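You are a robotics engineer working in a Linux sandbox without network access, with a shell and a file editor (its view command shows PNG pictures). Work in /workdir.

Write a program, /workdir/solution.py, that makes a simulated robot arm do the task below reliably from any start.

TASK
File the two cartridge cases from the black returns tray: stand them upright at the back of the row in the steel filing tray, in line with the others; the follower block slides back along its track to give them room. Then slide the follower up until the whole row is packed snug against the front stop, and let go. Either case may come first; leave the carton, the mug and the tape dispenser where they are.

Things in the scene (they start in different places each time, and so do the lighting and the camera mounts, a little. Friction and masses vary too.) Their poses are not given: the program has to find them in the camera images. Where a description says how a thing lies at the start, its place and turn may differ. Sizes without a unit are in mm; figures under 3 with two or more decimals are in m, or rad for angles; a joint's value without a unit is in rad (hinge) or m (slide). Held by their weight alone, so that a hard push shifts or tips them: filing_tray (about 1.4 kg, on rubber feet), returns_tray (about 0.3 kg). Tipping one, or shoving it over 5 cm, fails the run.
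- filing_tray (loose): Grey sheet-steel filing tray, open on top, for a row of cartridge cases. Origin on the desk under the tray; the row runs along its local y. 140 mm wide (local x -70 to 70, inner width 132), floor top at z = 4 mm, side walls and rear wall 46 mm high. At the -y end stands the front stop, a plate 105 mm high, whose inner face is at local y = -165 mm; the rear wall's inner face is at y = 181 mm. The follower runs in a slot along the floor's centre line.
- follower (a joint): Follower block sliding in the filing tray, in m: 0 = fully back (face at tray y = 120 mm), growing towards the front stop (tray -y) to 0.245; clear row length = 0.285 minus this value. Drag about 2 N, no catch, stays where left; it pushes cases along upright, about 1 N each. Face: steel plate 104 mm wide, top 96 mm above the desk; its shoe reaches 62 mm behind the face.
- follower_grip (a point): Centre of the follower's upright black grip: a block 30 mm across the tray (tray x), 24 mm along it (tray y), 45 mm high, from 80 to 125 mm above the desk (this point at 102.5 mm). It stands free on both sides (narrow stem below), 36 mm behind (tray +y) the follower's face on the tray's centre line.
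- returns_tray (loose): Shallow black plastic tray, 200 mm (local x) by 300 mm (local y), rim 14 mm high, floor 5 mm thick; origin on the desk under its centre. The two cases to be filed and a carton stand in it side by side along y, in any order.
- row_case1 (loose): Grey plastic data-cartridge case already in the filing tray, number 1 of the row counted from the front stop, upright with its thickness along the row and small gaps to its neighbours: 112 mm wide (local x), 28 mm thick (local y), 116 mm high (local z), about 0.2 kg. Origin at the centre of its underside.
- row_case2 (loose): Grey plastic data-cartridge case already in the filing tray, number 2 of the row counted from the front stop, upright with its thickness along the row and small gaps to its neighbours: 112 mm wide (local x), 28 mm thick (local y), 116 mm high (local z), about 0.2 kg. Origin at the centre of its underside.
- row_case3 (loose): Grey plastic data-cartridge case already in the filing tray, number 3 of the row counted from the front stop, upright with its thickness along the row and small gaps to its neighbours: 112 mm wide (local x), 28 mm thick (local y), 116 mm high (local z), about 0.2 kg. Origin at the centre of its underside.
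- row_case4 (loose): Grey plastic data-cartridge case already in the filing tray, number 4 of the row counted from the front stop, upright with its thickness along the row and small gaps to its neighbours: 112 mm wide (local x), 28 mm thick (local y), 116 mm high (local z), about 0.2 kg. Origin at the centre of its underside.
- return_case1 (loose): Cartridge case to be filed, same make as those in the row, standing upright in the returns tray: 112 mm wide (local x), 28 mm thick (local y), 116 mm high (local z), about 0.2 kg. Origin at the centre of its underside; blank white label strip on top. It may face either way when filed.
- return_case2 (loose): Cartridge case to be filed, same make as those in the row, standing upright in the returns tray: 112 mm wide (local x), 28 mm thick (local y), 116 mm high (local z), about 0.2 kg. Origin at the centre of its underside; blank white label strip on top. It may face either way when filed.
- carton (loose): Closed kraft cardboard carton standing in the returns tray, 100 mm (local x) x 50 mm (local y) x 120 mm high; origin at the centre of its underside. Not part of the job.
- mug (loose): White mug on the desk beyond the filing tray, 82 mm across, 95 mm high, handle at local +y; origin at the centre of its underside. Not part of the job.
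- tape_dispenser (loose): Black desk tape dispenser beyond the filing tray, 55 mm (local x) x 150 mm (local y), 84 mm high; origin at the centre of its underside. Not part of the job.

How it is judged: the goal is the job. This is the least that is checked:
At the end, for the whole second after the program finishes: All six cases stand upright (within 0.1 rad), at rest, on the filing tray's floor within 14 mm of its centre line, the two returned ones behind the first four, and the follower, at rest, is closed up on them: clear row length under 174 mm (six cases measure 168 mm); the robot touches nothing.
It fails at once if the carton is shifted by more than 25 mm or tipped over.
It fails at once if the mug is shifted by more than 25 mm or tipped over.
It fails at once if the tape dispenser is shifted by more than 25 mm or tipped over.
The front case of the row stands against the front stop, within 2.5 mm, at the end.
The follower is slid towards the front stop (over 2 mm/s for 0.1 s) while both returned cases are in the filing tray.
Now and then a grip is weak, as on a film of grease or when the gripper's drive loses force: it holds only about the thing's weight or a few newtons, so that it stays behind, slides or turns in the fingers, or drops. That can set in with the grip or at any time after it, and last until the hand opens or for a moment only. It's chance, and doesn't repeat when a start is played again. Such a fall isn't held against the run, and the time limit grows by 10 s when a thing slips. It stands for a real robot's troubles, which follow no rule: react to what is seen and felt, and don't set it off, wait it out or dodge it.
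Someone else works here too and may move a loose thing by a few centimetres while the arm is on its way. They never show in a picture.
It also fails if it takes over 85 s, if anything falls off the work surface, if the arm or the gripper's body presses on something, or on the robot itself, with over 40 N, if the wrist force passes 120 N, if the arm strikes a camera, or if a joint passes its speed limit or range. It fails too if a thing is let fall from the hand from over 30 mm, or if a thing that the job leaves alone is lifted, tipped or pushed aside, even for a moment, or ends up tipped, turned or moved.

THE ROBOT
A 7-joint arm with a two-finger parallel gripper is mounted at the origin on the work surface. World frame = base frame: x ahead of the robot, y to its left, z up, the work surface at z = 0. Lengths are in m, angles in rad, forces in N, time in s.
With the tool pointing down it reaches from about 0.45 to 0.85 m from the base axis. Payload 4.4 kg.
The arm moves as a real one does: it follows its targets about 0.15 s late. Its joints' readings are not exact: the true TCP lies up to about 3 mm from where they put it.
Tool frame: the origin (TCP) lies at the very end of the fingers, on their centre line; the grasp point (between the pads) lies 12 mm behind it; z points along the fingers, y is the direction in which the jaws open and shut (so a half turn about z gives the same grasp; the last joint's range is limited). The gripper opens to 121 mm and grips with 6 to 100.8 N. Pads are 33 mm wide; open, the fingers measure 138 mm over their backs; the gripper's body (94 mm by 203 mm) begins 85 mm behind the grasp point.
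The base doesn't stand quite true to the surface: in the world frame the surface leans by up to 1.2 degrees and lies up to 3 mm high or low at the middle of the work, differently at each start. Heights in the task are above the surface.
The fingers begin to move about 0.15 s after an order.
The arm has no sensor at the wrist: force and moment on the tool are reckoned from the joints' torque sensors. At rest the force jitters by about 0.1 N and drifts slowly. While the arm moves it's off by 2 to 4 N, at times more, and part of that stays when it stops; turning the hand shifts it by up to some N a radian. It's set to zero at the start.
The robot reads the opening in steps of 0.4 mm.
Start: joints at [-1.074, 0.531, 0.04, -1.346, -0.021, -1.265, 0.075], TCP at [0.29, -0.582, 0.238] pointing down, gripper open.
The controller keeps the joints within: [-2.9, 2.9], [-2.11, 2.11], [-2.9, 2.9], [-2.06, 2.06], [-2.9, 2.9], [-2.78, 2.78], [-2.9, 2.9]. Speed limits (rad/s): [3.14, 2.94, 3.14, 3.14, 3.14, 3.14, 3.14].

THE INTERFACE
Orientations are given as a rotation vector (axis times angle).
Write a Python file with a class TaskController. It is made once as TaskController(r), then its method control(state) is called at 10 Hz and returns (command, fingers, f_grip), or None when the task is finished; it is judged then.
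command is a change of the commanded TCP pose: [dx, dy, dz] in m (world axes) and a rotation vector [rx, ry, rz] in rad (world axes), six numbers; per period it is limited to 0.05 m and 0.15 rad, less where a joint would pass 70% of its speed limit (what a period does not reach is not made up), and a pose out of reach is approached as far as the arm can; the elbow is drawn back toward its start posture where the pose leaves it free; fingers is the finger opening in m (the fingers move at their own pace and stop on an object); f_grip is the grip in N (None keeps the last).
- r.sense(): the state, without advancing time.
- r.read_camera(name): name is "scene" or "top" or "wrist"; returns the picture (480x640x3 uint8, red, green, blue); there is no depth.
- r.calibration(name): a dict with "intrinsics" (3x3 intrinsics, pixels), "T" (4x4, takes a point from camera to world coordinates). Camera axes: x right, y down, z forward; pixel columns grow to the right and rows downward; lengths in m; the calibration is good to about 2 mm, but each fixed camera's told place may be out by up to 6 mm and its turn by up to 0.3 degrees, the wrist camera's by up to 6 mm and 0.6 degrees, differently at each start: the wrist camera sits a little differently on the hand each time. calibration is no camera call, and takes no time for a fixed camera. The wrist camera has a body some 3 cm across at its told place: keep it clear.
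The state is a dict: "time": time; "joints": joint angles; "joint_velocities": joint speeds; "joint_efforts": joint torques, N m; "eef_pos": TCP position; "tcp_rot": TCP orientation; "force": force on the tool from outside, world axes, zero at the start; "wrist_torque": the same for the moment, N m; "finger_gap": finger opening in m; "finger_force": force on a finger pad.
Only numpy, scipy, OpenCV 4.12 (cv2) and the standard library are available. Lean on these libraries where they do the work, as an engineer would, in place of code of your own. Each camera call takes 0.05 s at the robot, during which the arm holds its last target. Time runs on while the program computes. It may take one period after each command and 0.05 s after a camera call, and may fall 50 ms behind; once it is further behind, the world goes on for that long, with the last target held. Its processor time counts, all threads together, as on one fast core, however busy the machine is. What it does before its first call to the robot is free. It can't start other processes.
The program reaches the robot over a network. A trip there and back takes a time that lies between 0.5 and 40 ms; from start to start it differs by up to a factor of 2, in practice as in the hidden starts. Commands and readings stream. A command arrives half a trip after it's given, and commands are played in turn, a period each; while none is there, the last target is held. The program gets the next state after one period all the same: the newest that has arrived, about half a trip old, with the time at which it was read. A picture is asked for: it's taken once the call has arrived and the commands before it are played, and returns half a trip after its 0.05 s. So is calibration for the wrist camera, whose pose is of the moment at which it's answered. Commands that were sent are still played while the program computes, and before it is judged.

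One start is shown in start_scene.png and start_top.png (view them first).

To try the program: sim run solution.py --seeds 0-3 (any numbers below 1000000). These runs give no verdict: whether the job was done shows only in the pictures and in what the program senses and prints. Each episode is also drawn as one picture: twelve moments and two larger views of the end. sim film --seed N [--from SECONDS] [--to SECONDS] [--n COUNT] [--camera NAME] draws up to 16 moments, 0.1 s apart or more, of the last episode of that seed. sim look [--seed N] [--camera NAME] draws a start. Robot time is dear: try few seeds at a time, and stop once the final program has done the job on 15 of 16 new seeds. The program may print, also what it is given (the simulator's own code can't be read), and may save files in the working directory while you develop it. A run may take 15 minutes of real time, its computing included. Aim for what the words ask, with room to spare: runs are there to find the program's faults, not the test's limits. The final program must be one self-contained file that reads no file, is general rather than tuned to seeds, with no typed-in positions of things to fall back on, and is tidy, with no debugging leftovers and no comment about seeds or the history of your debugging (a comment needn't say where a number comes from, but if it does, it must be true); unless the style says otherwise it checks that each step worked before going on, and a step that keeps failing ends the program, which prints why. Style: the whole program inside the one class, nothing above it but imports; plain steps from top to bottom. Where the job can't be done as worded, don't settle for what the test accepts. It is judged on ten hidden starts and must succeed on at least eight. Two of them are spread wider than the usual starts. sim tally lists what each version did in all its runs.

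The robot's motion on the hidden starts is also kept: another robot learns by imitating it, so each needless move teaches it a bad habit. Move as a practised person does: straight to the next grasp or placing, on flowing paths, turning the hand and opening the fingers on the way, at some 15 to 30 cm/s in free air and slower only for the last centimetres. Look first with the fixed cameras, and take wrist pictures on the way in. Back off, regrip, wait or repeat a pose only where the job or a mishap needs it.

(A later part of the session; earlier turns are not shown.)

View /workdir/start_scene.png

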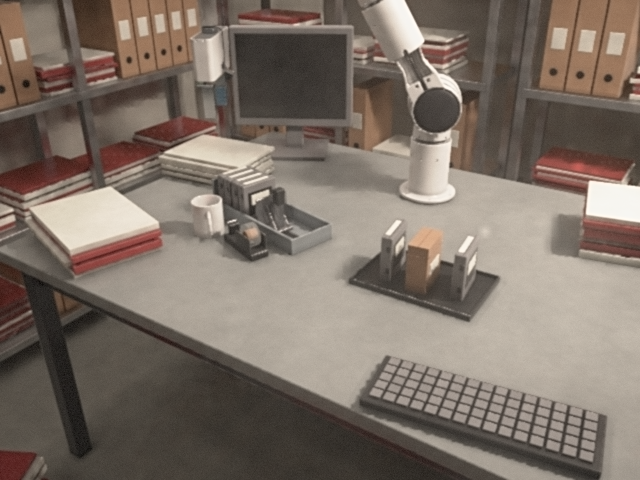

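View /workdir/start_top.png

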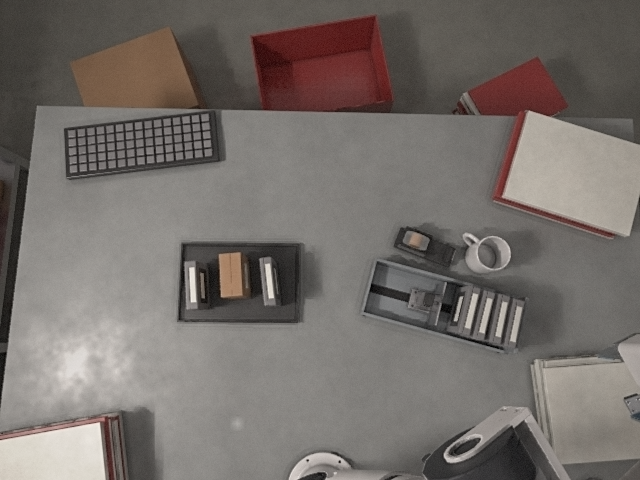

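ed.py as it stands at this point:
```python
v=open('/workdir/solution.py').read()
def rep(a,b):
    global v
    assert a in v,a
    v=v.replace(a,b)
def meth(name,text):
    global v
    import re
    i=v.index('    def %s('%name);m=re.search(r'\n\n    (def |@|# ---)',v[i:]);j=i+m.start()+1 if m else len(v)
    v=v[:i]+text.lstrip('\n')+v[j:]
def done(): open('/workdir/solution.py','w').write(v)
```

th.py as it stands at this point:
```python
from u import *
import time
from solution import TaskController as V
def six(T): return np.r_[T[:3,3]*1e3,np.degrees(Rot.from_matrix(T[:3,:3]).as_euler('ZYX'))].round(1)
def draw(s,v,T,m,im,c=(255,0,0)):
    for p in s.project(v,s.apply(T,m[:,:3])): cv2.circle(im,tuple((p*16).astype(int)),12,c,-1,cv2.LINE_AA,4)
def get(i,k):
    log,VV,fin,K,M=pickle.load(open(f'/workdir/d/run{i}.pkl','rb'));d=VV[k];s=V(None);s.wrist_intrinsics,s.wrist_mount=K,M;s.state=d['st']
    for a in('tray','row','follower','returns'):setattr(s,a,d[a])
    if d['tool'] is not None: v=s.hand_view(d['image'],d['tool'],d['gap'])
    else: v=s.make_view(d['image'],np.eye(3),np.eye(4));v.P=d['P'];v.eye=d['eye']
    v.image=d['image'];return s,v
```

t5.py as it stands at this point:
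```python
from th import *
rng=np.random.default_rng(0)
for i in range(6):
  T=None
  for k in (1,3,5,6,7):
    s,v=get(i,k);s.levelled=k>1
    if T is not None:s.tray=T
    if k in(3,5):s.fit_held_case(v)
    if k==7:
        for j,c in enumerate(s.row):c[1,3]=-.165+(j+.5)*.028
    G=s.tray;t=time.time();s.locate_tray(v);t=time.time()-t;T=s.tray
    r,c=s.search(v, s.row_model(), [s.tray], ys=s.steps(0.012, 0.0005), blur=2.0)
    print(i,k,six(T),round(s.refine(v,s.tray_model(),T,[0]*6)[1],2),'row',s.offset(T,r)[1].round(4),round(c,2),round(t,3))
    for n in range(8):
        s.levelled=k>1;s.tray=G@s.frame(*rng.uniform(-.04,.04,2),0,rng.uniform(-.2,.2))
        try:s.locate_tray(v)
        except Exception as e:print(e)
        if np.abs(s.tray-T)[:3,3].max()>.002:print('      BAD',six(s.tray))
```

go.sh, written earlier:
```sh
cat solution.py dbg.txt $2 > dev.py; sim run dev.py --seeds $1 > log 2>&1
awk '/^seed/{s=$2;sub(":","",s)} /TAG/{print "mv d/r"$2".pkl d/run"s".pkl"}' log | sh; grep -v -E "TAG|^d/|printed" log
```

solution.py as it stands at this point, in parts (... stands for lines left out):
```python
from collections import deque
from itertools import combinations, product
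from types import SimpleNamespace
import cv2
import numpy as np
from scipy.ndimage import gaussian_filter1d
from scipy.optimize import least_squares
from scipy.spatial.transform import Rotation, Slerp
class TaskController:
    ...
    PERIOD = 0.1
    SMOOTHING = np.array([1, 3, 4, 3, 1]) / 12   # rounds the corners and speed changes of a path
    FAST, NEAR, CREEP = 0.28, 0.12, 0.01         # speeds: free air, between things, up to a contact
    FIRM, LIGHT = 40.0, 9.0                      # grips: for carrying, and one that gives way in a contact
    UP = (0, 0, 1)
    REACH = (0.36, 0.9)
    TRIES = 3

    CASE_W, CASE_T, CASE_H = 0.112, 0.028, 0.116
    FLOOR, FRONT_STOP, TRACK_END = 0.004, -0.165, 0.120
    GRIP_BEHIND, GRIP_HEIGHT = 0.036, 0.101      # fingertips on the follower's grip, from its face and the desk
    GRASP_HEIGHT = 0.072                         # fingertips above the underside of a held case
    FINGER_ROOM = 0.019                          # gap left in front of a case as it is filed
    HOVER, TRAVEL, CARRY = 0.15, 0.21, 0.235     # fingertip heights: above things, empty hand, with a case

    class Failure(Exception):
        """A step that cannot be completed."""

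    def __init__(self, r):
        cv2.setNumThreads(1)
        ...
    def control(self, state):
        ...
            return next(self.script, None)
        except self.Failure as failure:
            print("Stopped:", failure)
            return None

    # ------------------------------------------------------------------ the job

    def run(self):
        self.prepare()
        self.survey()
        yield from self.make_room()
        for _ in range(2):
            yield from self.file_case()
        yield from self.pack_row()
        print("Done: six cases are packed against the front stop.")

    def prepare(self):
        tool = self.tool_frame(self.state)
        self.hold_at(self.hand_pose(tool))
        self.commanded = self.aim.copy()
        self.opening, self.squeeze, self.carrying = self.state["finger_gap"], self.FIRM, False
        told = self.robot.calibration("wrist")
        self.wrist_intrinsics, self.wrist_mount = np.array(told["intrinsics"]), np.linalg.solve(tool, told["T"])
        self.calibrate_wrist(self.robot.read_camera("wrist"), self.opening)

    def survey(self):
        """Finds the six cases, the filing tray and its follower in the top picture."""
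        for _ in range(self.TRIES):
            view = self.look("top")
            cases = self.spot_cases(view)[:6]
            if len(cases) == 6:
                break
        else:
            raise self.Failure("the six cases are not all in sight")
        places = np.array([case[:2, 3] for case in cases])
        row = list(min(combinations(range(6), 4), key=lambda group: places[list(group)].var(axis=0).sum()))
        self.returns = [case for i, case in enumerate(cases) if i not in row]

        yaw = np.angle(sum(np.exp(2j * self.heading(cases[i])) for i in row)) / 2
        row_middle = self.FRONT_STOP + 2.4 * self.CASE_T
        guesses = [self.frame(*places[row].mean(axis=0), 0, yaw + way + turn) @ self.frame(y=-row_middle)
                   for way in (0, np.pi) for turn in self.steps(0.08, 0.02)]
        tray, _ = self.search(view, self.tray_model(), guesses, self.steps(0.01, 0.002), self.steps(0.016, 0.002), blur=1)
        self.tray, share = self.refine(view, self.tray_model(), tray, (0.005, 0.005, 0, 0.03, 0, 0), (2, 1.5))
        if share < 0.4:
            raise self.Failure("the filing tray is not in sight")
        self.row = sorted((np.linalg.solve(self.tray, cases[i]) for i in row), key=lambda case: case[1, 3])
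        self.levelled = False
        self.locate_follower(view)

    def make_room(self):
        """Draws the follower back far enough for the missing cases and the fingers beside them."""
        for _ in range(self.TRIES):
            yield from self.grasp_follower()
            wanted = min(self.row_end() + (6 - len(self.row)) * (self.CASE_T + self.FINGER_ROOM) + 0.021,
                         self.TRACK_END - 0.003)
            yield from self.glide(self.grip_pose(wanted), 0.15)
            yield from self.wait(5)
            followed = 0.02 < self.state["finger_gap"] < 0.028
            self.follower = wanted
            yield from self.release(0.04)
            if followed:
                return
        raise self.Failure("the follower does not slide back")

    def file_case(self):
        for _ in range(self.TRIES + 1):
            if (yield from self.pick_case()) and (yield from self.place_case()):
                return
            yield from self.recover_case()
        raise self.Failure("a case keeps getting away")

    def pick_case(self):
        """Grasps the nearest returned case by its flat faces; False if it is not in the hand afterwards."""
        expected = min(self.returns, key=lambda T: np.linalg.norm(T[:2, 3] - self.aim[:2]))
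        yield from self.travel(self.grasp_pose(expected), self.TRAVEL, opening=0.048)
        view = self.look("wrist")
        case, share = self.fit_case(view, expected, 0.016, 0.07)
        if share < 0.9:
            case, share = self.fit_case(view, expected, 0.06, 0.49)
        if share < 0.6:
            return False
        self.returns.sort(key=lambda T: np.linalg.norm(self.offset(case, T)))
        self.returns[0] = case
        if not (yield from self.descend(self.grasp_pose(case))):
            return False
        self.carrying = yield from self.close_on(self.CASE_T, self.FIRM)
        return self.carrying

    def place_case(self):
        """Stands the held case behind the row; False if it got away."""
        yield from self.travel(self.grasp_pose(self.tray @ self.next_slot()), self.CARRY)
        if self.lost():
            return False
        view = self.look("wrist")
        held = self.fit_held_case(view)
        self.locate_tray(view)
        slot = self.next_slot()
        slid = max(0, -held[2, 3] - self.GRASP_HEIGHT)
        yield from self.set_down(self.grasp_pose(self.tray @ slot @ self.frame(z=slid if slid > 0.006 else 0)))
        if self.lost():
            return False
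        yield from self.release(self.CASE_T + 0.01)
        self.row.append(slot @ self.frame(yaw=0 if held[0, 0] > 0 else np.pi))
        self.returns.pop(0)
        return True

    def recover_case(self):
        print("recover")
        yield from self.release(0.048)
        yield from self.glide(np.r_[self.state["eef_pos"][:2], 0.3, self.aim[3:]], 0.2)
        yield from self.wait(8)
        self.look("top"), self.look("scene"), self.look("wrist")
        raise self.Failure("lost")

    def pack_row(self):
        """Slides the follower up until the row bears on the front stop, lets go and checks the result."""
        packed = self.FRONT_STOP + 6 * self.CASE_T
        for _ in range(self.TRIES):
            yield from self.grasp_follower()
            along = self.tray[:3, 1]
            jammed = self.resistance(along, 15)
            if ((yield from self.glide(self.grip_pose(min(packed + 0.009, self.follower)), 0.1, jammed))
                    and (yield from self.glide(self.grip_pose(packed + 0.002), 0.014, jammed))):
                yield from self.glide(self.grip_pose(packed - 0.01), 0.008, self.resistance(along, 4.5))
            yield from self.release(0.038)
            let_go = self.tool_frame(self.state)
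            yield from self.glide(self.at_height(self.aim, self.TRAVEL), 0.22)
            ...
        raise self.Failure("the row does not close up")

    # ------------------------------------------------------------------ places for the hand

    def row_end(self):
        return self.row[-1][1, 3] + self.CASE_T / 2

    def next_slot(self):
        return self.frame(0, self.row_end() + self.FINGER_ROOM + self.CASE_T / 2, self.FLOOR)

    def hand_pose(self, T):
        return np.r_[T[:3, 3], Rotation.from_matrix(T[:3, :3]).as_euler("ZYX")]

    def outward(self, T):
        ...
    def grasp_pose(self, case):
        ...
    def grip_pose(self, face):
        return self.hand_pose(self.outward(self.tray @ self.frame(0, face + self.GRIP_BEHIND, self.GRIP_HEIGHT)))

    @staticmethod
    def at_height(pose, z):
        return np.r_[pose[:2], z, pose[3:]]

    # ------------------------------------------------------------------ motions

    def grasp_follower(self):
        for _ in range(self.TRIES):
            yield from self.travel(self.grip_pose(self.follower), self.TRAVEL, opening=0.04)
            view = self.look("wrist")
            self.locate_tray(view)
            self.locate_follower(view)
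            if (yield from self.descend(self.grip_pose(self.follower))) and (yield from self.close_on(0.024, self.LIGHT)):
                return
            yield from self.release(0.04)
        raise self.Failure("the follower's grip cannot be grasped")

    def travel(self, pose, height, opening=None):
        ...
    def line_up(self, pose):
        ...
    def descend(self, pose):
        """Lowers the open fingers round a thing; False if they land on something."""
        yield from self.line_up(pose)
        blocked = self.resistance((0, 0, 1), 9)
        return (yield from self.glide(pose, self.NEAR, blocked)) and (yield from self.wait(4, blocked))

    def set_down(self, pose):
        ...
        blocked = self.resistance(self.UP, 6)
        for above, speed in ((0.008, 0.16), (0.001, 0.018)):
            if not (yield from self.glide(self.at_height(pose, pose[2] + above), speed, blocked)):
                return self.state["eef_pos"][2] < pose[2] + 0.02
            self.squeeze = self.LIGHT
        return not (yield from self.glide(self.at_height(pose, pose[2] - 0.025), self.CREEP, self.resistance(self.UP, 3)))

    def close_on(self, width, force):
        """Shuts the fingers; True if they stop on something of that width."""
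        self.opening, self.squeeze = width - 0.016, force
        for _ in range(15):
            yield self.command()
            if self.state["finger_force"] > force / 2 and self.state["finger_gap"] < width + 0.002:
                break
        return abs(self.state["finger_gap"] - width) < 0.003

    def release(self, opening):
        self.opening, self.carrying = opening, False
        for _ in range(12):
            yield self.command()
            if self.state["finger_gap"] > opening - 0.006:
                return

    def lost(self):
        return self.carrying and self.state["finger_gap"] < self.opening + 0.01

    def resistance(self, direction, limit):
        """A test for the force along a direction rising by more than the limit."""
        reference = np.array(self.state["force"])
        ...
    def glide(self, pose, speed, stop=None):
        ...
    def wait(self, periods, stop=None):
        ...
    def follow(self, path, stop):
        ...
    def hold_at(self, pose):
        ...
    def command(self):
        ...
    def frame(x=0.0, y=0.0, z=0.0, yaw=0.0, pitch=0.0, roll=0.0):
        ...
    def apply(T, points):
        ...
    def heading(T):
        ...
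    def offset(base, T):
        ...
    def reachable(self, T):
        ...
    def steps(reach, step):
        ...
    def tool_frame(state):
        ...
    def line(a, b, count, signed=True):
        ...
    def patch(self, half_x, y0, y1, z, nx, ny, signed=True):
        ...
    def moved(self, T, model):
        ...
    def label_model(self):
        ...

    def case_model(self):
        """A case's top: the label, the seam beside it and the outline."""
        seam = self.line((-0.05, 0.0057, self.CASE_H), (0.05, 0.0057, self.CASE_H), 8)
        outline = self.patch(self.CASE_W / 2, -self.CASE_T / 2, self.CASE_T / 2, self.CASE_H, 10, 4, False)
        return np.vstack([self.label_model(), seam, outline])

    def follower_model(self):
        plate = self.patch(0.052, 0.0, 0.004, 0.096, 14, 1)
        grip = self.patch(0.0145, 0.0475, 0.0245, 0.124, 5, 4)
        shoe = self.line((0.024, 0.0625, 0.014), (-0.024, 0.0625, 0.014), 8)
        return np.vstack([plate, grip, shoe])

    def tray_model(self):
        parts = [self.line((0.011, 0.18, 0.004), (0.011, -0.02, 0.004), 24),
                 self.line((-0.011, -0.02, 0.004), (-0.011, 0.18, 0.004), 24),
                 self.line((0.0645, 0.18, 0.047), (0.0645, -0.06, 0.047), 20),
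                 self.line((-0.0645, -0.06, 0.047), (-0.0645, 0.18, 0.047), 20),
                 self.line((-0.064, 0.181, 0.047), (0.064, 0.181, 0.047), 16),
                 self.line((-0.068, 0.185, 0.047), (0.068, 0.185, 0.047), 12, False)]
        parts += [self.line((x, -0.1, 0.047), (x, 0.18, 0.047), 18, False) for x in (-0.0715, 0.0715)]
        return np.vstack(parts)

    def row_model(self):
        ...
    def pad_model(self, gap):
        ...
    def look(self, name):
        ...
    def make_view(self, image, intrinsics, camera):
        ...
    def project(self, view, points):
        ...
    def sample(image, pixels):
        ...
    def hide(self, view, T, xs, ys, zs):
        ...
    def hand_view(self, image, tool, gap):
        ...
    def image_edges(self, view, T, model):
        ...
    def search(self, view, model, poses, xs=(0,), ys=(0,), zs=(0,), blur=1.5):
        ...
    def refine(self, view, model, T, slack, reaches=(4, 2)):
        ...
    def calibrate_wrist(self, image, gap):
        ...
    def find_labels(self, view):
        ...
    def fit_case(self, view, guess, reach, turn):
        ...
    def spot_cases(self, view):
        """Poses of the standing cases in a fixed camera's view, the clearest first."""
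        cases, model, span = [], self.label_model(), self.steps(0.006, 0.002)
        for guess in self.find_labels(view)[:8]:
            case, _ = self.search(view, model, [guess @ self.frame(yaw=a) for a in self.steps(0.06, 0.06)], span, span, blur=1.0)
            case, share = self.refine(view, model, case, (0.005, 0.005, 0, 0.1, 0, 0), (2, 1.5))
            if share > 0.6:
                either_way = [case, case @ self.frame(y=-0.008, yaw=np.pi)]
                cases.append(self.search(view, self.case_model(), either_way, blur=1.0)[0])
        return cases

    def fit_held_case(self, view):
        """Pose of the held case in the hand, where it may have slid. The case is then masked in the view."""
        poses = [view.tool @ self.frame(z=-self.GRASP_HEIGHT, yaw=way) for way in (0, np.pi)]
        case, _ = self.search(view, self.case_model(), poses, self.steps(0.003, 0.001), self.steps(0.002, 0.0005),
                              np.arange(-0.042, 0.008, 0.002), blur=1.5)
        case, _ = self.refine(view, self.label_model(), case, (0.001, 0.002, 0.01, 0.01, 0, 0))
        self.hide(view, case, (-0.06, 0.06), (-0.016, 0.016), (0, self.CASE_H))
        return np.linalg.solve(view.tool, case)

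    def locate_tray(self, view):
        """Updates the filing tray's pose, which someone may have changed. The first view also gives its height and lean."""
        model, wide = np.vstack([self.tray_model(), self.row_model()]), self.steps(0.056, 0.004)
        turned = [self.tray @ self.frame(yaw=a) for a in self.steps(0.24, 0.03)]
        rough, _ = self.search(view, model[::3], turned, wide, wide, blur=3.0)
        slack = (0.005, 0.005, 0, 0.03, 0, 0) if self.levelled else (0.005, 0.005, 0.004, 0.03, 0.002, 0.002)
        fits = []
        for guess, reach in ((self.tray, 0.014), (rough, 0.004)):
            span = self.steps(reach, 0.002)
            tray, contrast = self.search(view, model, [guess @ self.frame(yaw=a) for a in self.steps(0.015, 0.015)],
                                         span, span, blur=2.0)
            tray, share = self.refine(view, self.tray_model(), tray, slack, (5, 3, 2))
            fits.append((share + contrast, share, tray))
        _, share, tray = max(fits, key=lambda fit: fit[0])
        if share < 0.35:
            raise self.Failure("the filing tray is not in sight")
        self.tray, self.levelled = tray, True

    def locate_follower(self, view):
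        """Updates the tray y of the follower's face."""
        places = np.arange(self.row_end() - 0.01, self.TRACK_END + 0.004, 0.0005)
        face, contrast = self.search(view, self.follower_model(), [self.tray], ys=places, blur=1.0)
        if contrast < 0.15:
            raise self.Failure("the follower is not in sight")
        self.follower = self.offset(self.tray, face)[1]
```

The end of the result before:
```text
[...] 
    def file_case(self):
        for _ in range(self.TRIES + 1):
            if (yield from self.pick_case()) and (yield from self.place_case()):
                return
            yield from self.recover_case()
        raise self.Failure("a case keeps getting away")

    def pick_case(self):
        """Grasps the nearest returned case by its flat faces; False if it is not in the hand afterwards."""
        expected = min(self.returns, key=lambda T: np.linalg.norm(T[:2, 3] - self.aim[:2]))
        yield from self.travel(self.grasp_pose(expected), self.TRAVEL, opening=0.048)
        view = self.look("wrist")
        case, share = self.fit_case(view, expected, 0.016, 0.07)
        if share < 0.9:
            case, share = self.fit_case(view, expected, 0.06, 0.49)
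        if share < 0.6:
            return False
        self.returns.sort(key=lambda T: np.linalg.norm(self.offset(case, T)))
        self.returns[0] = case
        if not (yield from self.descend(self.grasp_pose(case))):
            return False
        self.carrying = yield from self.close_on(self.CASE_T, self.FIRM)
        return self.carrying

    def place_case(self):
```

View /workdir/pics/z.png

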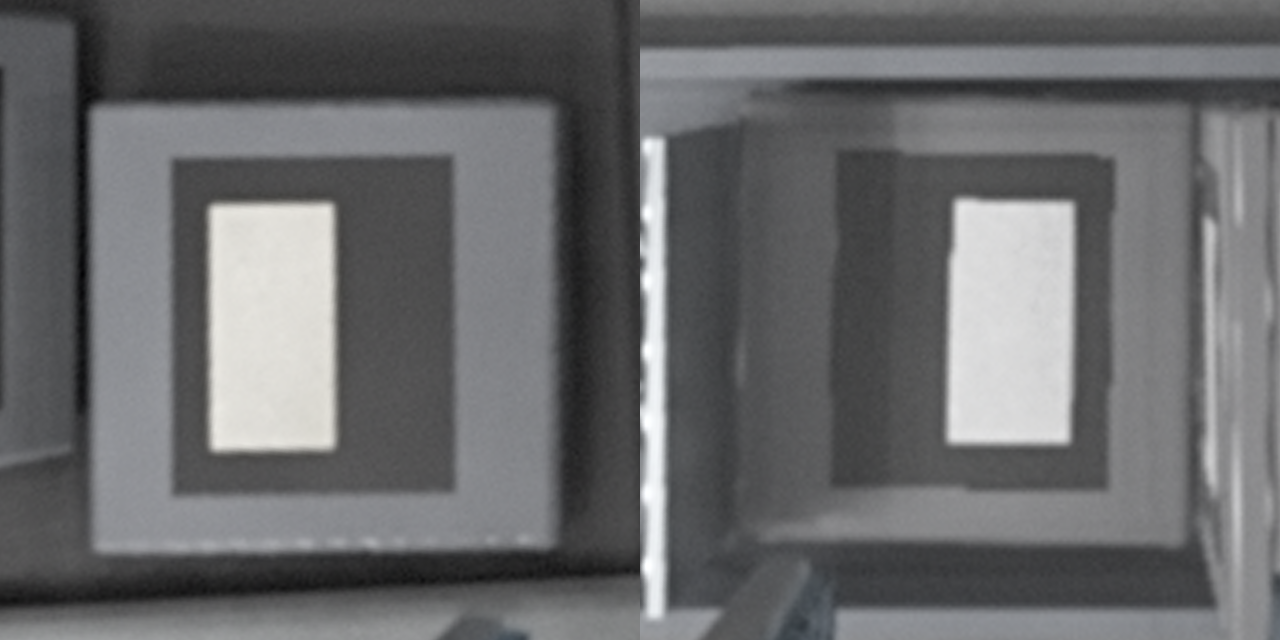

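```bash
cd /workdir; cp solution.py v1.py; python3 - <<'E'
from ed import *
meth('run','''
    def run(self):
        self.prepare()
        self.survey()
        for _ in range(2 + self.TRIES):
            yield from self.make_room()
            if not (yield from self.file_case()):
                yield from self.recover()
            if len(self.row) == 6:
                break
        else:
            raise self.Failure("a case keeps getting away")
        yield from self.pack_row()
        print("Done: six cases are packed against the front stop.")
''')
rep("        self.commanded = self.aim.copy()\n","        self.commanded = self.home = self.aim\n")
meth('survey','''
    def survey(self):
        """Finds the filing tray, its follower and all six cases in the top picture."""
        for _ in range(self.TRIES):
            view = self.overview = self.look("top")
            standing = self.spot_cases(view)[:6]
            self.fallen = self.spot_fallen_cases(view)[:6 - len(standing)] if len(standing) < 6 else []
            if len(standing) >= 4 and len(standing) + len(self.fallen) == 6 and self.spot_tray(view, standing):
                break
        else:
            raise self.Failure("the filing tray and the six cases are not all in sight")
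        self.row, self.returns = [], []
        for case in sorted(standing, key=lambda T: self.offset(self.tray, T)[1]):
            if self.in_row(case):
                self.row.append(np.linalg.solve(self.tray, case))
            else:
                self.returns.append(case)
        if len(self.row) < 4:
            raise self.Failure("the row in the filing tray is in disorder")
        self.follower = None
        self.locate_follower(view)
''')
meth('make_room','''
    def make_room(self):
        """Draws the follower back, if need be, far enough for the missing cases and the fingers beside them."""
        wanted = self.row_end() + (6 - len(self.row)) * (self.FINGER_ROOM + self.CASE_T) + 0.021
        wanted = min(wanted, self.TRACK_END - 0.003)
        if self.follower > wanted - 0.008:
            return
        for _ in range(self.TRIES):
            yield from self.grasp_follower()
            yield from self.glide(self.grip_pose(wanted), 0.15)
            yield from self.wait(4)
            followed = abs(self.state["finger_gap"] - self.GRIP_T) < 0.004
            yield from self.release(0.04)
            if followed:
                self.follower = wanted
                return
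        raise self.Failure("the follower does not slide back")
''')
meth('file_case','''
    def file_case(self):
        """Brings the nearest returned case to the back of the row; False if track of it is lost."""
        case = min(self.returns, key=lambda T: np.linalg.norm(T[:2, 3] - self.aim[:2]))
        for _ in range(self.TRIES):
            case = yield from self.approach_case(case)
            if case is None:
                return False
            self.returns.sort(key=lambda T: np.linalg.norm(self.offset(case, T)))
            if self.in_row(case):
                self.row.append(np.linalg.solve(self.tray, case))
                break
            if not ((yield from self.descend(self.grasp_pose(case))) and (yield from self.close_on(self.CASE_T, self.FIRM))):
                yield from self.release(0.048)
                continue
            self.carrying = True
            if (yield from self.place_case()):
                break
            if self.lost():
                case = self.returns[0] = yield from self.note_loss(case)
                if case is None:
                    return False
            else:
                yield from self.put_back(case)
        else:
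            return False
        self.returns.pop(0)
        return True
''')
meth('pick_case','''
    def approach_case(self, expected):
        """Brings the hand over a standing case; returns its pose as seen on the way in, or None."""
        yield from self.travel(self.grasp_pose(expected), opening=0.048)
        view = self.look("wrist")
        for reach, turn, enough in ((0.016, 0.07, 0.9), (0.06, 0.49, 0.6)):
            case, share = self.fit_case(view, expected, reach, turn)
            if share > enough and abs(case[2, 3] - self.FLOOR) < 0.02:
                return case
        return None
''')
meth('place_case','''
    def place_case(self):
        """Stands the held case behind the row; False if it got away or did not reach the floor."""
        yield from self.travel(self.grasp_pose(self.tray @ self.next_slot()))
        if self.lost():
            return False
        view = self.look("wrist")
        held = self.fit_held_case(view)
        self.locate_tray(view)
        slot = self.next_slot()
        if not (yield from self.set_down(self.grasp_pose(self.tray @ slot @ self.frame(z=self.slid)))):
            return False
        yield from self.release(self.CASE_T + 0.01)
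        turned = (view.tool @ held)[:3, 0] @ self.tray[:3, 0] < 0
        self.row.append(slot @ self.frame(yaw=np.pi * turned))
        return True

    def put_back(self, case):
        """Returns a case that sits badly in the hand to where it stood, for a fresh grasp."""
        pose = self.grasp_pose(case @ self.frame(z=self.slid))
        yield from self.travel(pose)
        yield from self.set_down(pose, 0.025)
        yield from self.release(0.048)

    def note_loss(self, case):
        """Stops the emptied hand. Returns where the case may still stand, or None if it fell on the way."""
        hand = self.tool_frame(self.state)
        self.hold_at(self.commanded)
        yield from self.release(0.048)
        for place in (case, self.tray @ self.next_slot()):
            if np.linalg.norm(self.offset(place, hand)[:2]) < 0.03:
                return place
        return None
''')
meth('recover_case','''
    def recover(self):
        """Clears the top camera's view, finds the cases again and stands up any that have fallen."""
        for _ in range(self.TRIES + 1):
            yield from self.glide(self.at_height(self.aim, self.TRAVEL), self.FAST)
            yield from self.glide(self.home, self.FAST)
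            yield from self.wait(3)
            self.survey()
            if not self.fallen:
                return
            if (yield from self.stand_up(self.fallen[0])) and len(self.fallen) == 1:
                return
        raise self.Failure("a fallen case cannot be stood up")

    def stand_up(self, face):
        """Takes a fallen case by its narrow sides and stands it on a free part of the desk."""
        grasp, stand = self.plan_stand_up(face)
        self.opening = 0.121
        above = self.hand_pose(face @ grasp)
        yield from self.glide(np.r_[above[:2], self.TRAVEL, above[3], 0, 0], self.FAST)
        yield from self.wait(6)
        face, share = self.fit_fallen_case(self.look("wrist"), face)
        if share < 0.5:
            return False
        hand = face @ grasp
        yield from self.glide(self.hand_pose(hand @ self.frame(z=0.15)), 0.2)
        yield from self.glide(self.hand_pose(hand @ self.frame(z=0.05)), self.NEAR)
        if (yield from self.glide(self.hand_pose(hand @ self.frame(z=0.03)), 0.03, self.resistance(self.UP, 10))):
            yield from self.glide(self.hand_pose(hand), 0.02, self.resistance(self.UP, 6))
        yield from self.wait(2)
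        if not (yield from self.close_on(self.CASE_W, self.FIRM)):
            yield from self.release(0.121)
            yield from self.glide(self.hand_pose(hand @ self.frame(z=0.15)), self.NEAR)
            return False

        self.carrying = True
        pose = self.hand_pose(stand @ self.upright_face() @ grasp)
        yield from self.glide(self.at_height(self.aim, self.CARRY), 0.2)
        yield from self.glide(self.at_height(pose, self.CARRY), self.FAST)
        yield from self.glide(self.at_height(pose, self.HOVER), self.NEAR)
        stood = yield from self.set_down(pose, 0.018)
        yield from self.release(0.121)
        yield from self.wait(2)
        yield from self.glide(self.at_height(self.aim, self.TRAVEL), self.NEAR)
        self.returns.append(stand)
        return stood
''')
rep("    def next_slot(self):",'''    def in_row(self, case):
        """Whether a standing case is in the filing tray, in line with the row and close behind it."""
        T = np.linalg.solve(self.tray, case)
        end = self.row_end() if self.row else self.FRONT_STOP
        return abs(T[0, 3]) < 0.015 and abs(T[1, 0]) < 0.25 and 0 < T[1, 3] - end < 0.065

    def next_slot(self):''')
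rep("    # ------------------------------------------------------------------ motions\n",'''    def upright_face(self):
        """Frame of the label on the face of a standing case: y towards the case's top, z out of the face."""
        return self.frame(0, -self.CASE_T / 2, self.FACE_LABEL, roll=np.pi / 2)

    def plan_stand_up(self, face):
        """A grasp in the face's frame and a pose to stand the case in. The hand shares the tilt between the two."""
        obstacles = self.obstacles()
        lean = np.arcsin(face[2, 1])
        stands = self.free_stands(face)
        for tilt, along in product((0.7, 0.55, 0.4, 0.3, 0.0, -0.3), (0.014, -0.002)):
            slope = np.clip(lean + tilt, 0.3, np.pi / 2)
            grasps = [self.frame(0, along, -self.CASE_T / 2, np.pi / 2, slope) @ self.frame(yaw=way) for way in (0, np.pi)]
            grasp = max(grasps, key=lambda T: (face @ T)[:2, 0] @ face[:2, 3])
            if self.hand_fits(face @ grasp, obstacles):
                for stand in stands:
                    if self.hand_fits(stand @ self.upright_face() @ grasp, obstacles):
                        return grasp, stand
        raise self.Failure("a case has fallen where the hand has no room to stand it up")

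    def obstacles(self):
        """Points on the filing tray, the follower, the standing cases and the carton."""
        rim = list(product((-0.066, 0.066), self.steps(0.18, 0.01), (0.025, 0.046)))
        rim += list(product(self.steps(0.06, 0.01), (0.183,), (0.025, 0.046)))
        follower = [(x, self.follower, 0.096) for x in self.steps(0.05, 0.01)]
        follower += list(product((-0.015, 0.015), self.follower + np.array([0.024, 0.048]), (0.09, 0.125)))
        box = list(product(self.steps(0.056, 0.014), (-0.014, 0.014), (0.03, 0.06, 0.09, self.CASE_H)))
        points = [self.apply(self.tray, rim + follower)]
        points += [self.apply(case, box) for case in self.returns + [self.tray @ T for T in self.row]]
        places, colours = self.desk_map(0.125)
        red, green, blue = np.moveaxis(colours, 2, 0)
        kraft = cv2.erode(np.uint8((red > 1.5 * blue) & (green > 1.2 * blue) & (red > 100)), np.ones((2, 2)))
        return np.vstack(points + [places[kraft > 0]])

    def hand_fits(self, hand, obstacles):
        """Whether the open fingers, the gripper's body, the camera and the wrist are clear of all points."""
        points = self.apply(np.linalg.inv(hand), obstacles)
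        boxes = [((-0.02, -0.071, 0), (0.02, 0.071, 0.1)), ((-0.052, -0.107, 0.09), (0.052, 0.107, 0.3)),
                 ((0.04, -0.035, 0.18), (0.1, 0.035, 0.25)), ((-0.09, -0.2, 0.28), (0.09, 0.2, 0.45))]
        return not any(np.all((points > low) & (points < high), axis=1).any() for low, high in boxes)

    def free_stands(self, near):
        """Poses for a case on bare desk, facing the robot, the nearest first."""
        places, colours = self.desk_map(0.0)
        shade = np.log(colours.min(axis=2) + 15)
        bare = (cv2.morphologyEx(shade, cv2.MORPH_GRADIENT, np.ones((3, 3))) < 0.25) & (shade > np.median(shade) - 0.45)
        room = cv2.distanceTransform(np.uint8(bare), cv2.DIST_L2, 3) * self.MAP_CELL
        radius = np.linalg.norm(places, axis=2)
        spots = places[::3, ::3][((room > 0.095) & (radius > 0.6) & (radius < 0.8))[::3, ::3]]
        spots = sorted(spots, key=lambda p: np.linalg.norm(p - near[:3, 3]))
        return [self.frame(x, y, 0, np.arctan2(y, x) - np.pi / 2) for x, y, _ in spots]

    # ------------------------------------------------------------------ motions
''')
meth('travel','''
    def travel(self, pose, opening=None):
        """Up, across and down towards a pose; returns while the hand is still sinking, above everything."""
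        if self.carrying:
            lift, height, low, sinking = self.CARRY, self.CARRY, self.TRAVEL, 0.07
        else:
            lift, height, low, sinking = self.HOVER, self.TRAVEL, self.HOVER, 0.13
        if self.aim[2] < lift:
            yield from self.glide(self.at_height(self.aim, lift), 0.22)
        self.opening = opening or self.opening
        yield from self.glide(self.at_height(pose, height), self.FAST)
        yield from self.glide(self.at_height(pose, low), sinking)
''')
rep("self.grip_pose(self.follower), self.TRAVEL, opening","self.grip_pose(self.follower), opening")
rep("= 0.15, 0.21, 0.235","= 0.16, 0.21, 0.235");rep("close_on(0.024,","close_on(self.GRIP_T,");rep("resistance((0, 0, 1), 9)","resistance(self.UP, 9)")
rep("    FLOOR, FRONT","    FACE_LABEL = 0.0705                          # middle of the label on a case's face, above its underside\n    GRIP_T = 0.024\n    FLOOR, FRONT")
rep("    TRIES = 3\n","    MAP_CELL = 0.005\n    TRIES = 3\n")
meth('set_down','''
    def set_down(self, pose, doubt=0.009):
        """Lowers the held case until it is felt to stand; False if it is lost or caught on something."""
        yield from self.line_up(pose)
        if (yield from self.glide(self.at_height(pose, pose[2] + doubt), 0.16, self.resistance(self.UP, 8))):
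            self.squeeze = self.LIGHT
            if (yield from self.glide(self.at_height(pose, pose[2] + doubt - 0.008), 0.016, self.resistance(self.UP, 7))):
                yield from self.glide(self.at_height(pose, pose[2] - self.slid - 0.018), self.CREEP, self.resistance(self.UP, 3))
        self.squeeze = self.FIRM
        return not self.lost() and self.state["eef_pos"][2] < pose[2] + doubt + 0.015
''')
meth('close_on','''
    def close_on(self, width, force):
        """Shuts the fingers, anew if they are felt to be weak; True if they hold something of that width."""
        for _ in range(self.TRIES):
            self.opening, self.squeeze, touching = width - 0.016, force, 0
            for _ in range(15):
                yield self.command()
                touching += self.state["finger_gap"] < width + 0.002
                if touching and self.state["finger_force"] > force / 2:
                    return self.state["finger_gap"] > width - 0.003
                if touching > 3:
                    break
            if abs(self.state["finger_gap"] - width) > 0.003:
                break
            yield from self.release(width + 0.009)
        return False
''')
rep("self.opening, self.carrying = opening, False","self.opening, self.squeeze, self.carrying, self.slid = opening, self.LIGHT, False, 0.0")
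rep('self.carrying = self.state["finger_gap"], self.FIRM, False','self.carrying, self.slid = self.state["finger_gap"], self.FIRM, False, 0.0')
rep("        return np.linalg.solve(view.tool, case)\n","""        held = np.linalg.solve(view.tool, case)
        slid = -held[2, 3] - self.GRASP_HEIGHT
        self.slid = slid if slid > 0.005 else 0.0
        return held
""")
rep("    def follower_model(self):",'''    def face_model(self):
        """A case's face: the white label, the dark panel round it and the outline."""
        return np.vstack([self.patch(0.031, -0.016, 0.016, 0, 8, 5), self.patch(0.042, 0.025, -0.045, 0, 8, 8),
                          self.patch(self.CASE_W / 2, -self.FACE_LABEL, self.CASE_H - self.FACE_LABEL, 0, 5, 5, False)])

    def follower_model(self):''')
rep("(0.064, 0.181, 0.047), 16),","(0.064, 0.181, 0.047), 16, False),\n                 self.line((-0.009, 0.181, 0.004), (0.009, 0.181, 0.004), 4),")
rep("    def fit_held_case(",'''    def spot_tray(self, view, cases):
        """Finds the filing tray round the four cases that stand closest together."""
        row = min(combinations(cases, 4), key=lambda group: np.var([T[:2, 3] for T in group], axis=0).sum())
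        middle = np.mean([T[:2, 3] for T in row], axis=0)
        yaw = np.angle(sum(np.exp(2j * self.heading(T)) for T in row)) / 2
        guesses = [self.frame(*middle, 0, yaw + way + turn) @ self.frame(y=-self.FRONT_STOP - 2.4 * self.CASE_T)
                   for way in (0, np.pi) for turn in self.steps(0.08, 0.02)]
        tray, _ = self.search(view, self.tray_model(), guesses, self.steps(0.01, 0.002), self.steps(0.016, 0.002), blur=1.0)
        self.tray, share = self.refine(view, self.tray_model(), tray, (0.005, 0.005, 0, 0.03, 0, 0), (2, 1.5))
        self.levelled = False
        return share > 0.35

    def spot_fallen_cases(self, view):
        """Face frames of the cases that lie or lean in a fixed camera's view, the clearest first."""
        bright = cv2.morphologyEx(view.shade, cv2.MORPH_TOPHAT, np.ones((19, 19))) > 0.35
        bright = cv2.morphologyEx(np.uint8(bright), cv2.MORPH_OPEN, np.ones((4, 4)))
        _, _, stats, centres = cv2.connectedComponentsWithStats(bright, connectivity=4)
        model, span, faces = self.face_model(), self.steps(0.008, 0.002), []
        for pixel in centres[(stats[:, cv2.CC_STAT_AREA] > 80) & (stats[:, cv2.CC_STAT_AREA] < 600)]:
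            poses = []
            for lean in (0.0, 0.4, 0.7, 0.9, 1.1, 1.25):
                z = self.FLOOR + self.FACE_LABEL * np.sin(lean) + self.CASE_T * np.cos(lean)
                place = np.linalg.solve((view.P @ self.frame(z=z))[:, [0, 1, 3]], np.r_[pixel, 1])
                centre = self.frame(*place[:2] / place[2], z)
                if self.reachable(centre):
                    poses += [centre @ self.frame(yaw=yaw, roll=lean) for yaw in np.radians(np.arange(0, 360, 10))]
            if poses:
                face, _ = self.search(view, model, poses, span, span)
                face, _ = self.refine(view, model, face, (0.005, 0.005, 0, 0.1, 0.02, 0.05), (3, 2))
                faces.append(self.search(view, model, [face], blur=1.0))
        return [face for face, contrast in sorted(faces, key=lambda fit: -fit[1]) if contrast > 0.55]

    def desk_map(self, z):
        """A grid of places at one height in front of the robot, and their colours in the top picture."""
        xs, ys = np.arange(0.25, self.REACH[1] + 0.05, self.MAP_CELL), self.steps(0.6, self.MAP_CELL)
        places = np.stack(np.meshgrid(xs, ys, [z]), axis=-1)[:, :, 0]
        image = cv2.GaussianBlur(self.overview.image.astype(np.float32), (0, 0), 0.8)
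        return places, self.sample(image, self.project(self.overview, places))

    def fit_fallen_case(self, view, guess):
        """Face frame of a fallen case near a guess, from a wrist view, and how well it fits."""
        model, span = self.face_model(), self.steps(0.024, 0.002)
        poses = [guess @ self.frame(yaw=a, roll=b) for a in self.steps(0.06, 0.06) for b in self.steps(0.3, 0.15)]
        face, _ = self.search(view, model, poses, span, span, self.steps(0.016, 0.008), blur=2.0)
        return self.refine(view, model, face, (0.01, 0.01, 0.01, 0.1, 0.1, 0.1), (5, 3, 2))

    def fit_held_case(''')
rep("""        for guess, reach in ((self.tray, 0.014), (rough, 0.004)):
            span = self.steps(reach, 0.002)
            tray, contrast = self.search(view, model, [guess @ self.frame(yaw=a) for a in self.steps(0.015, 0.015)],
                                         span, span, blur=2.0)
            tray, share = self.refine(view, self.tray_model(), tray, slack, (5, 3, 2))
""","""        for guess, reach in ((self.tray, 0.014), (rough, 0.006)):
            turned = [guess @ self.frame(yaw=a) for a in self.steps(0.015, 0.015)]
            tray, contrast = self.search(view, model, turned, self.steps(reach, 0.002), self.steps(reach, 0.001), blur=2.0)
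            tray, share = self.refine(view, self.tray_model(), tray, slack, (3, 3, 2))
""")
meth('locate_follower','''
    def locate_follower(self, view):
        """Updates the tray y of the follower's face, looking first where it was last."""
        ranges = [(np.arange(self.row_end() - 0.01, self.TRACK_END + 0.004, 0.0005), 0.1)]
        if self.follower is not None:
            ranges.insert(0, (self.follower + self.steps(0.008, 0.0005), 0.25))
        for places, enough in ranges:
            face, contrast = self.search(view, self.follower_model(), [self.tray], ys=places, blur=1.0)
            if contrast > enough:
                self.follower = self.offset(self.tray, face)[1]
                return
        raise self.Failure("the follower is not in sight")
''')
rep("""            if share > 0.6:
                either_way = [case, case @ self.frame(y=-0.008, yaw=np.pi)]
                cases.append(self.search(view, self.case_model(), either_way, blur=1.0)[0])
""","""            either_way = [case, case @ self.frame(y=-0.008, yaw=np.pi)]
            case, contrast = self.search(view, self.case_model(), either_way, blur=1.0)
            if share > 0.6 and contrast > 0.5:
                cases.append(case)
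""")
done()
E
cat > t7.py <<'E'
from th import *
for i in range(16):
    s=V(None);d,st=load(i);v=s.overview=s.make_view(d['top'][0],d['top'][1]['intrinsics'],d['top'][1]['T'])
    s.look=lambda n:v;s.survey();t=time.time();F=s.spot_fallen_cases(v);t=time.time()-t
    C=s.spot_cases(v)
    print(i,len(s.row),len(s.returns),np.round([s.search(v,s.case_model(),[c],blur=1)[1] for c in C],2),round(s.follower,3),[(six(f),s.search(v,s.face_model(),[f],blur=1)[1]) for f in F],round(t,2),len(s.free_stands(s.tray)),len(s.obstacles()))
s,v=get(7,3);s.overview=v;F=s.spot_fallen_cases(v);print([(six(f),s.search(v,s.face_model(),[f],blur=1)[1]) for f in F]);s.returns=s.returns[1:];print([six(T) for T in s.plan_stand_up(F[0])])
E
export OPENBLAS_NUM_THREADS=1; python3 t7.py; python3 t5.py | grep -B1 -E "BAD|sight| [17] "
```

```text
0 4 2 [0.63 0.71 0.75 0.76 0.65 0.67] 0.002 [(array([830.1, 309.2,  82.8,   8.4,  -4.5,  66.3]), np.float32(0.61362016)), (array([ 662.9,  -41.7,   73.9, -111.7,    1.4,   41.8]), np.float32(0.59843403))] 0.43 271 1062
1 4 2 [0.68 0.67 0.69 0.67 0.66 0.69] 0.009 [(array([802.8, 392.5,  58.4, -81.6,   0.9,  21.4]), np.float32(0.58196104)), (array([816.6, 315.9,  82.1,   8.2,  -4.4,  64.5]), np.float32(0.57517266))] 0.48 214 1250
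2 4 2 [0.75 0.65 0.65 0.64 0.6  0.74] 0.009 [(array([ 740.8,  -61.8,   32. , -106.5,   -0.2,   -6.9]), np.float32(0.5896814))] 0.33 228 1005
3 4 2 [0.7  0.68 0.69 0.63 0.67 0.68] -0.014 [(array([656.4, 237.8,  32. , -77.9,  -0.2,  -0.7]), np.float32(0.56735116))] 0.39 381 1073
4 4 2 [0.76 0.73 0.61 0.59 0.61 0.68] 0.028 [(array([ 445.7,  335.7,   73.9, -178.4,    2.4,   51.8]), np.float32(0.70348895)), (array([ 754. ,  -44.5,   32. , -111.6,   -0.3,   -2.4]), np.float32(0.61420214))] 0.56 336 744
5 4 2 [0.71 0.63 0.73 0.7  0.72 0.74] 0.009 [] 0.46 242 1151
6 4 2 [0.69 0.72 0.6  0.66 0.69 0.57] 0.037 [] 0.61 434 734
7 4 2 [0.66 0.61 0.7  0.7  0.73 0.65] 0.034 [(array([779.1, 420.4,  88.1, -78.8,   6.8,  77.1]), np.float32(0.58059746))] 0.6 225 1129
8 4 2 [0.67 0.71 0.71 0.67 0.66 0.7 ] 0.021 [(array([662.4, -15.3,  58.9, -77.1,  -1.1,  30.2]), np.float32(0.5752984))] 0.57 251 769
9 4 2 [0.69 0.73 0.66 0.65 0.69 0.64] 0.023 [(array([654.8, 242.6,  32. , -76. ,  -1.5,   4.6]), np.float32(0.59830946))] 0.49 283 1081
10 4 2 [0.67 0.72 0.62 0.66 0.61 0.66] 0.005 [] 0.6 375 831
11 4 2 [0.71 0.67 0.62 0.72 0.7  0.73] 0.021 [(array([ 553.3,  347.2,   71.7, -174.8,    4.5,   52.7]), np.float32(0.66182417)), (array([656.5, -73.4,  73.8, -98.1,  -0.7,  41.2]), np.float32(0.5718781))] 0.75 226 1302
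12 4 2 [0.7  0.74 0.68 0.71 0.75 0.66] 0.002 [] 0.53 327 1127
13 4 2 [0.64 0.72 0.65 0.62 0.64 0.64] -0.005 [] 0.58 186 1053
14 4 2 [0.74 0.69 0.65 0.72 0.69 0.69] 0.0 [] 0.41 359 1156
15 4 2 [0.69 0.68 0.65 0.65 0.7  0.57] 0.037 [] 0.46 260 1183
[(array([ 402.6, -125. ,   32. ,  140. ,    0.1,   -8.3]), np.float32(0.8471483)), (array([461.3, 150.5,  72.1, 172.3,  -2.7,  43.6]), np.float32(0.63072085))]
[array([  0. ,  14. , -14. , -90. , -31.8,   0. ]), array([ 400. , -450. ,    0. , -138.4,    0. ,    0. ])]
0 1 [ 491.4 -110.7    2.   -14.8    0.2    0.2] 0.72 row 0.0005 0.72 0.077
--
0 6 [ 490.8 -110.     2.   -14.8    0.2    0.2] 0.63 row 0.0005 0.37 0.076
0 7 [ 490.  -113.3    2.   -14.9    0.2    0.2] 0.69 row 0.0 0.61 0.077
1 1 [574.  259.3  -1.3  12.    0.1   0. ] 0.69 row 0.001 0.61 0.072
--
1 6 [572.5 259.5  -1.3  12.1   0.1   0. ] 0.57 row -0.0005 0.36 0.078
1 7 [573.6 259.8  -1.3  12.1   0.1   0. ] 0.63 row 0.0 0.61 0.077
2 1 [ 546.6 -138.    -3.1  -12.2    0.2    0. ] 0.82 row -0.001 0.65 0.065
--
2 5 [ 546.3 -137.3   -3.1  -12.2    0.2    0. ] 0.75 row -0.002 0.7 0.071
      BAD [ 545.3 -141.6   -3.1  -12.2    0.2    0. ]
      BAD [ 545.3 -141.6   -3.1  -12.2    0.2    0. ]
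      BAD [ 545.3 -141.6   -3.1  -12.2    0.2    0. ]
2 6 [ 545.4 -141.    -3.1  -12.2    0.2    0. ] 0.52 row 0.0015 0.41 0.079
      BAD [ 546.3 -136.9   -3.1  -12.2    0.2    0. ]
2 7 [ 546.7 -137.2   -3.1  -12.1    0.2    0. ] 0.82 row -0.0005 0.63 0.08
3 1 [506.3 107.1  -5.4   1.1  -0.2   0. ] 0.66 row -0.0015 0.93 0.072
--
3 5 [505.3 103.   -5.4   1.1  -0.2   0. ] 0.51 row 0.0015 0.85 0.086
      BAD [505.2 107.   -5.4   1.1  -0.2   0. ]
      BAD [505.1 107.   -5.4   1.1  -0.2   0. ]
      BAD [505.1 107.   -5.4   1.1  -0.2   0. ]
      BAD [505.1 107.   -5.4   1.   -0.2   0. ]
      BAD [505.1 107.   -5.4   1.   -0.2   0. ]
      BAD [505.1 107.   -5.4   1.1  -0.2   0. ]
3 6 [504.1 102.9  -5.4   1.   -0.2   0. ] 0.41 row 0.001 0.41 0.08
3 7 [505.8 108.1  -5.4   1.2  -0.2   0. ] 0.63 row -0.0015 0.67 0.081
4 1 [ 586.4 -124.3    3.1  -12.7    0.2    0. ] 0.66 row 0.0035 0.63 0.078
--
4 6 [ 587.2 -119.3    3.1  -12.7    0.2    0. ] 0.67 row -0.002 0.46 0.089
4 7 [ 587.5 -120.2    3.1  -12.7    0.2    0. ] 0.76 row 0.001 0.63 0.094
5 1 [535.9 286.8   4.3  -7.   -0.2  -0. ] 0.54 row 0.0055 0.68 0.068
      BAD [536.2 290.9   4.3  -6.9   0.2   0.1]
      BAD [536.3 290.8   4.5  -7.   -0.    0. ]
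      BAD [536.3 290.9   4.4  -7.   -0.    0. ]
      BAD [536.3 290.9   4.4  -7.   -0.    0. ]
--
5 6 [534.9 291.3   4.3  -6.9  -0.2  -0. ] 0.65 row -0.0025 0.26 0.079
      BAD [534.4 287.3   4.3  -7.   -0.2  -0. ]
      BAD [534.4 287.3   4.3  -7.   -0.2  -0. ]
      BAD [534.4 287.3   4.3  -7.   -0.2  -0. ]
      BAD [534.4 287.3   4.3  -7.   -0.2  -0. ]
      BAD [534.4 287.3   4.3  -7.   -0.2  -0. ]
      BAD [534.4 287.3   4.3  -7.   -0.2  -0. ]
5 7 [536.1 292.    4.3  -7.   -0.2  -0. ] 0.67 row -0.001 0.49 0.077
```

```bash
cd /workdir; python3 - <<'E'
from ed import *
meth('locate_tray','''
    def locate_tray(self, view):
        """Updates the filing tray's pose, which someone may have changed. The first view also gives its height and lean."""
        walls, wide = self.tray_model(), self.steps(0.056, 0.004)
        whole = np.vstack([walls, self.row_model()])
        slack = (0.005, 0.005, 0, 0.03, 0, 0) if self.levelled else (0.005, 0.005, 0.004, 0.03, 0.002, 0.002)
        turned = [self.tray @ self.frame(yaw=a) for a in self.steps(0.24, 0.03)]
        rough, _ = self.search(view, whole[::3], turned, wide, wide, blur=3.0)
        found = []
        for guess, span in ((self.tray, self.steps(0.014, 0.002)), (rough, self.steps(0.006, 0.002))):
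            turned = [guess @ self.frame(yaw=a) for a in self.steps(0.015, 0.015)]
            found.append(self.search(view, whole, turned, span, span, blur=2.0))
        tray, _ = max(found, key=lambda fit: fit[1])
        # The two edges of the rear wall look alike, so the fit starts from both sides as well.
        fits = [self.refine(view, walls, tray @ self.frame(y=y), slack, (3, 3, 2)) for y in (0, -0.004, 0.004)]
        tray, share = max(fits, key=lambda fit: fit[1])
        if share < 0.3:
            raise self.Failure("the filing tray is not in sight")
        self.tray, self.levelled = tray, True
''')
rep("self.spot_fallen_cases(view)[","self.spot_fallen_cases(view, standing)[");rep("def spot_fallen_cases(self, view)","def spot_fallen_cases(self, view, standing)")
rep("if self.reachable(centre):","if self.reachable(centre) and all(np.hypot(*self.offset(T, centre)[:2]) > 0.035 for T in standing):")
rep("contrast > 0.55]","contrast > 0.66]")
done()
E
export OPENBLAS_NUM_THREADS=1; python3 t5.py | grep -B1 -E "BAD|sight| 6 "
dr(){ (cat drop.txt; echo DELAY=$2) > x.txt; sh go.sh $1 x.txt; }; dr 7 1.3; dr 6 0.6
```

```text
0 5 [ 491.5 -108.4    1.4  -14.6    0.2    0.3] 0.76 row 0.0 0.69 0.071
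0 6 [ 490.8 -109.9    1.4  -14.8    0.2    0.3] 0.63 row 0.001 0.37 0.072
--
1 5 [573.5 259.6  -1.3  12.1   0.1   0. ] 0.75 row -0.0 0.76 0.066
1 6 [572.6 259.6  -1.3  12.1   0.1   0. ] 0.57 row -0.0005 0.36 0.073
--
2 5 [ 546.2 -137.3   -3.1  -12.2    0.2    0. ] 0.75 row -0.002 0.7 0.066
2 6 [ 546.3 -136.9   -3.1  -12.2    0.2    0. ] 0.62 row -0.003 0.4 0.071
--
3 5 [505.1 107.   -5.4   1.   -0.2   0. ] 0.53 row -0.002 0.84 0.072
3 6 [504.3 107.   -5.4   1.1  -0.2   0. ] 0.47 row -0.003 0.41 0.072
--
4 5 [ 587.4 -118.3    2.8  -12.6    0.4   -0.1] 0.67 row -0.0015 0.81 0.066
4 6 [ 587.1 -119.2    2.8  -12.7    0.4   -0.1] 0.67 row -0.0025 0.46 0.071
--
5 5 [536.2 291.3   4.5  -6.8  -0.    0. ] 0.7 row 0.002 0.65 0.068
5 6 [534.8 291.3   4.5  -6.9  -0.    0. ] 0.64 row -0.0025 0.26 0.075
seed 7: ran (55.89 s, 1.62 s of it while the program computed)
  peaks (forces smoothed over 0.04 s; joint_speed as a share of its limit): {'wrist_N': 74.77, 'joint_speed': 0.28}
    0.0   fol 34.1 0.46 rowend -33.4
    4.0 tray [493.5 223.3   3.   -8.4   0.7   0. ] [0.68, 0.7]
    4.0   fol 33.1 0.56 rowend -33.4
    6.3   release at [ -0.64 113.45 102.48] [-9.27 -0.13 14.33]
    9.0 case [ 548.  -128.1   -2.5   -9.9    0.     0. ] 1.0 moved [-1.52  2.28 -6.51]
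    12.2 WEAK 0.0 0.028616 [534.78 -40.07 236.52]
    12.7   release at [  37.06 -123.52  234.55] [-0.92  1.86  1.96]
    16.3   fol 81.1 0.39 rowend -33.4
    18.5 case [ 572.9 -310.4   -3.7    5.6    0.     0. ] 1.0 moved [-2.85 -0.43 -7.7 ]
    23.4 held [  2.2  -0.2 -69.7   0.1   0.    0. ] 0.9
    23.4 tray [494.3 223.8   2.8  -8.4   0.3   0.1] [0.58, 0.76]
    25.6   down dz -1.5 [-1.97  0.37  3.15] True
    25.6   release at [ 0.22 -0.79 74.52] [-1.97  0.37  3.15]
    27.5 case [491.5  15.1  -5.2   7.2   0.    0. ] 1.0 moved [-1.12  1.33 -9.22]
    28.6   release at [  28.61 -207.33  101.3 ] [-0.86 -6.83 11.44]
    29.6 case [491.5  14.7  -5.4   7.2   0.    0. ] 1.0 moved [ 0.09 -0.46 -0.15]
    30.6   release at [  28.67 -208.55   99.32] [-5.31 -7.65 11.33]
    31.6 case [491.4  14.7  -5.6   7.4   0.    0. ] 1.0 moved [-0.12  0.   -0.28]
    32.7   release at [  28.64 -208.45   99.25] [-4.47 -9.18 13.63]
    35.8   fol 81.6 0.41 rowend 10.1
    38.8 case [491.4  14.1  -5.    7.2   0.    0. ] 1.0 moved [-1.27  0.26 -9.05]
    39.8   release at [  26.21 -209.54  101.31] [-4.17 -6.29 13.83]
    40.8 case [491.5  14.6  -5.5   7.2   0.    0. ] 1.0 moved [ 0.15  0.48 -0.46]
    44.7 held [  1.4  -0.1 -70.4   0.1   0.    0. ] 0.9
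    44.7 tray [493.8 223.4   3.8  -8.4   0.    0.1] [0.56, 0.5]
    47.2   down dz -4.4 [-3.06  0.54  7.53] True
    47.2   release at [ 0.41 42.7  71.62] [-3.06  0.54  7.53]
    48.7 tray [492.9 223.7   3.8  -8.4   0.    0.1] [0.45, 0.47]
    48.7   fol 81.1 0.54 rowend 57.1
    52.8   release at [ -1.4   34.32 100.7 ] [ 0.3  10.32 -6.46]
    54.2 tray [490.3 218.3   3.8  -8.2   0.    0.1] [0.59, 0.62]
    final -0.0010000000000000308 -0.0010000000000000308 0.76020306
    Done: six cases are packed against the front stop.
seed 7 drawn, picture: /workdir/pics/film_31_7.png
1 run
seed 6: stopped at 28.08 s: the force at the wrist passed 120 N (28.08 s, 1.67 s of it while the program computed)
  peaks (forces smoothed over 0.04 s; joint_speed as a share of its limit): {'wrist_N': 123.38, 'joint_speed': 0.7}
    0.0   fol 37.2 0.63 rowend -32.8
    2.7 tray [ 427.1 -154.     3.5   -4.4    0.5   -0. ] [0.73, 0.76]
    2.7   fol 36.7 0.62 rowend -32.8
    4.9   release at [ -0.87 112.87 101.55] [-11.64  -2.51   6.89]
    6.7 case [509.5 161.6   3.4  15.4   0.    0. ] 1.0 moved [ 0.6   0.3  -0.64]
    9.2 WEAK 0.0 0.028616 [509.69 162.07 161.48]
    9.6   release at [ 53.5  305.03 225.64] [-4.38  0.09  0.75]
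    10.7 case [510.6 144.1  -8.6  16.9   0.    0. ] 0.44 moved [  1.1  -17.51 -11.99]
    10.7 case [ 515.8  138.9   22.2 -163.2    0.     0. ] 0.56 moved [  6.27 -22.63  18.83]
    14.4   fol 81.6 0.64 rowend -33.4
    28.0   down dz 44.6 [-23.44  -3.02  71.23] False
    28.0   release at [ -2.06 630.84 113.13] [-23.44  -3.02  71.23]
seed 6 drawn, picture: /workdir/pics/film_32_6.png
1 run
```

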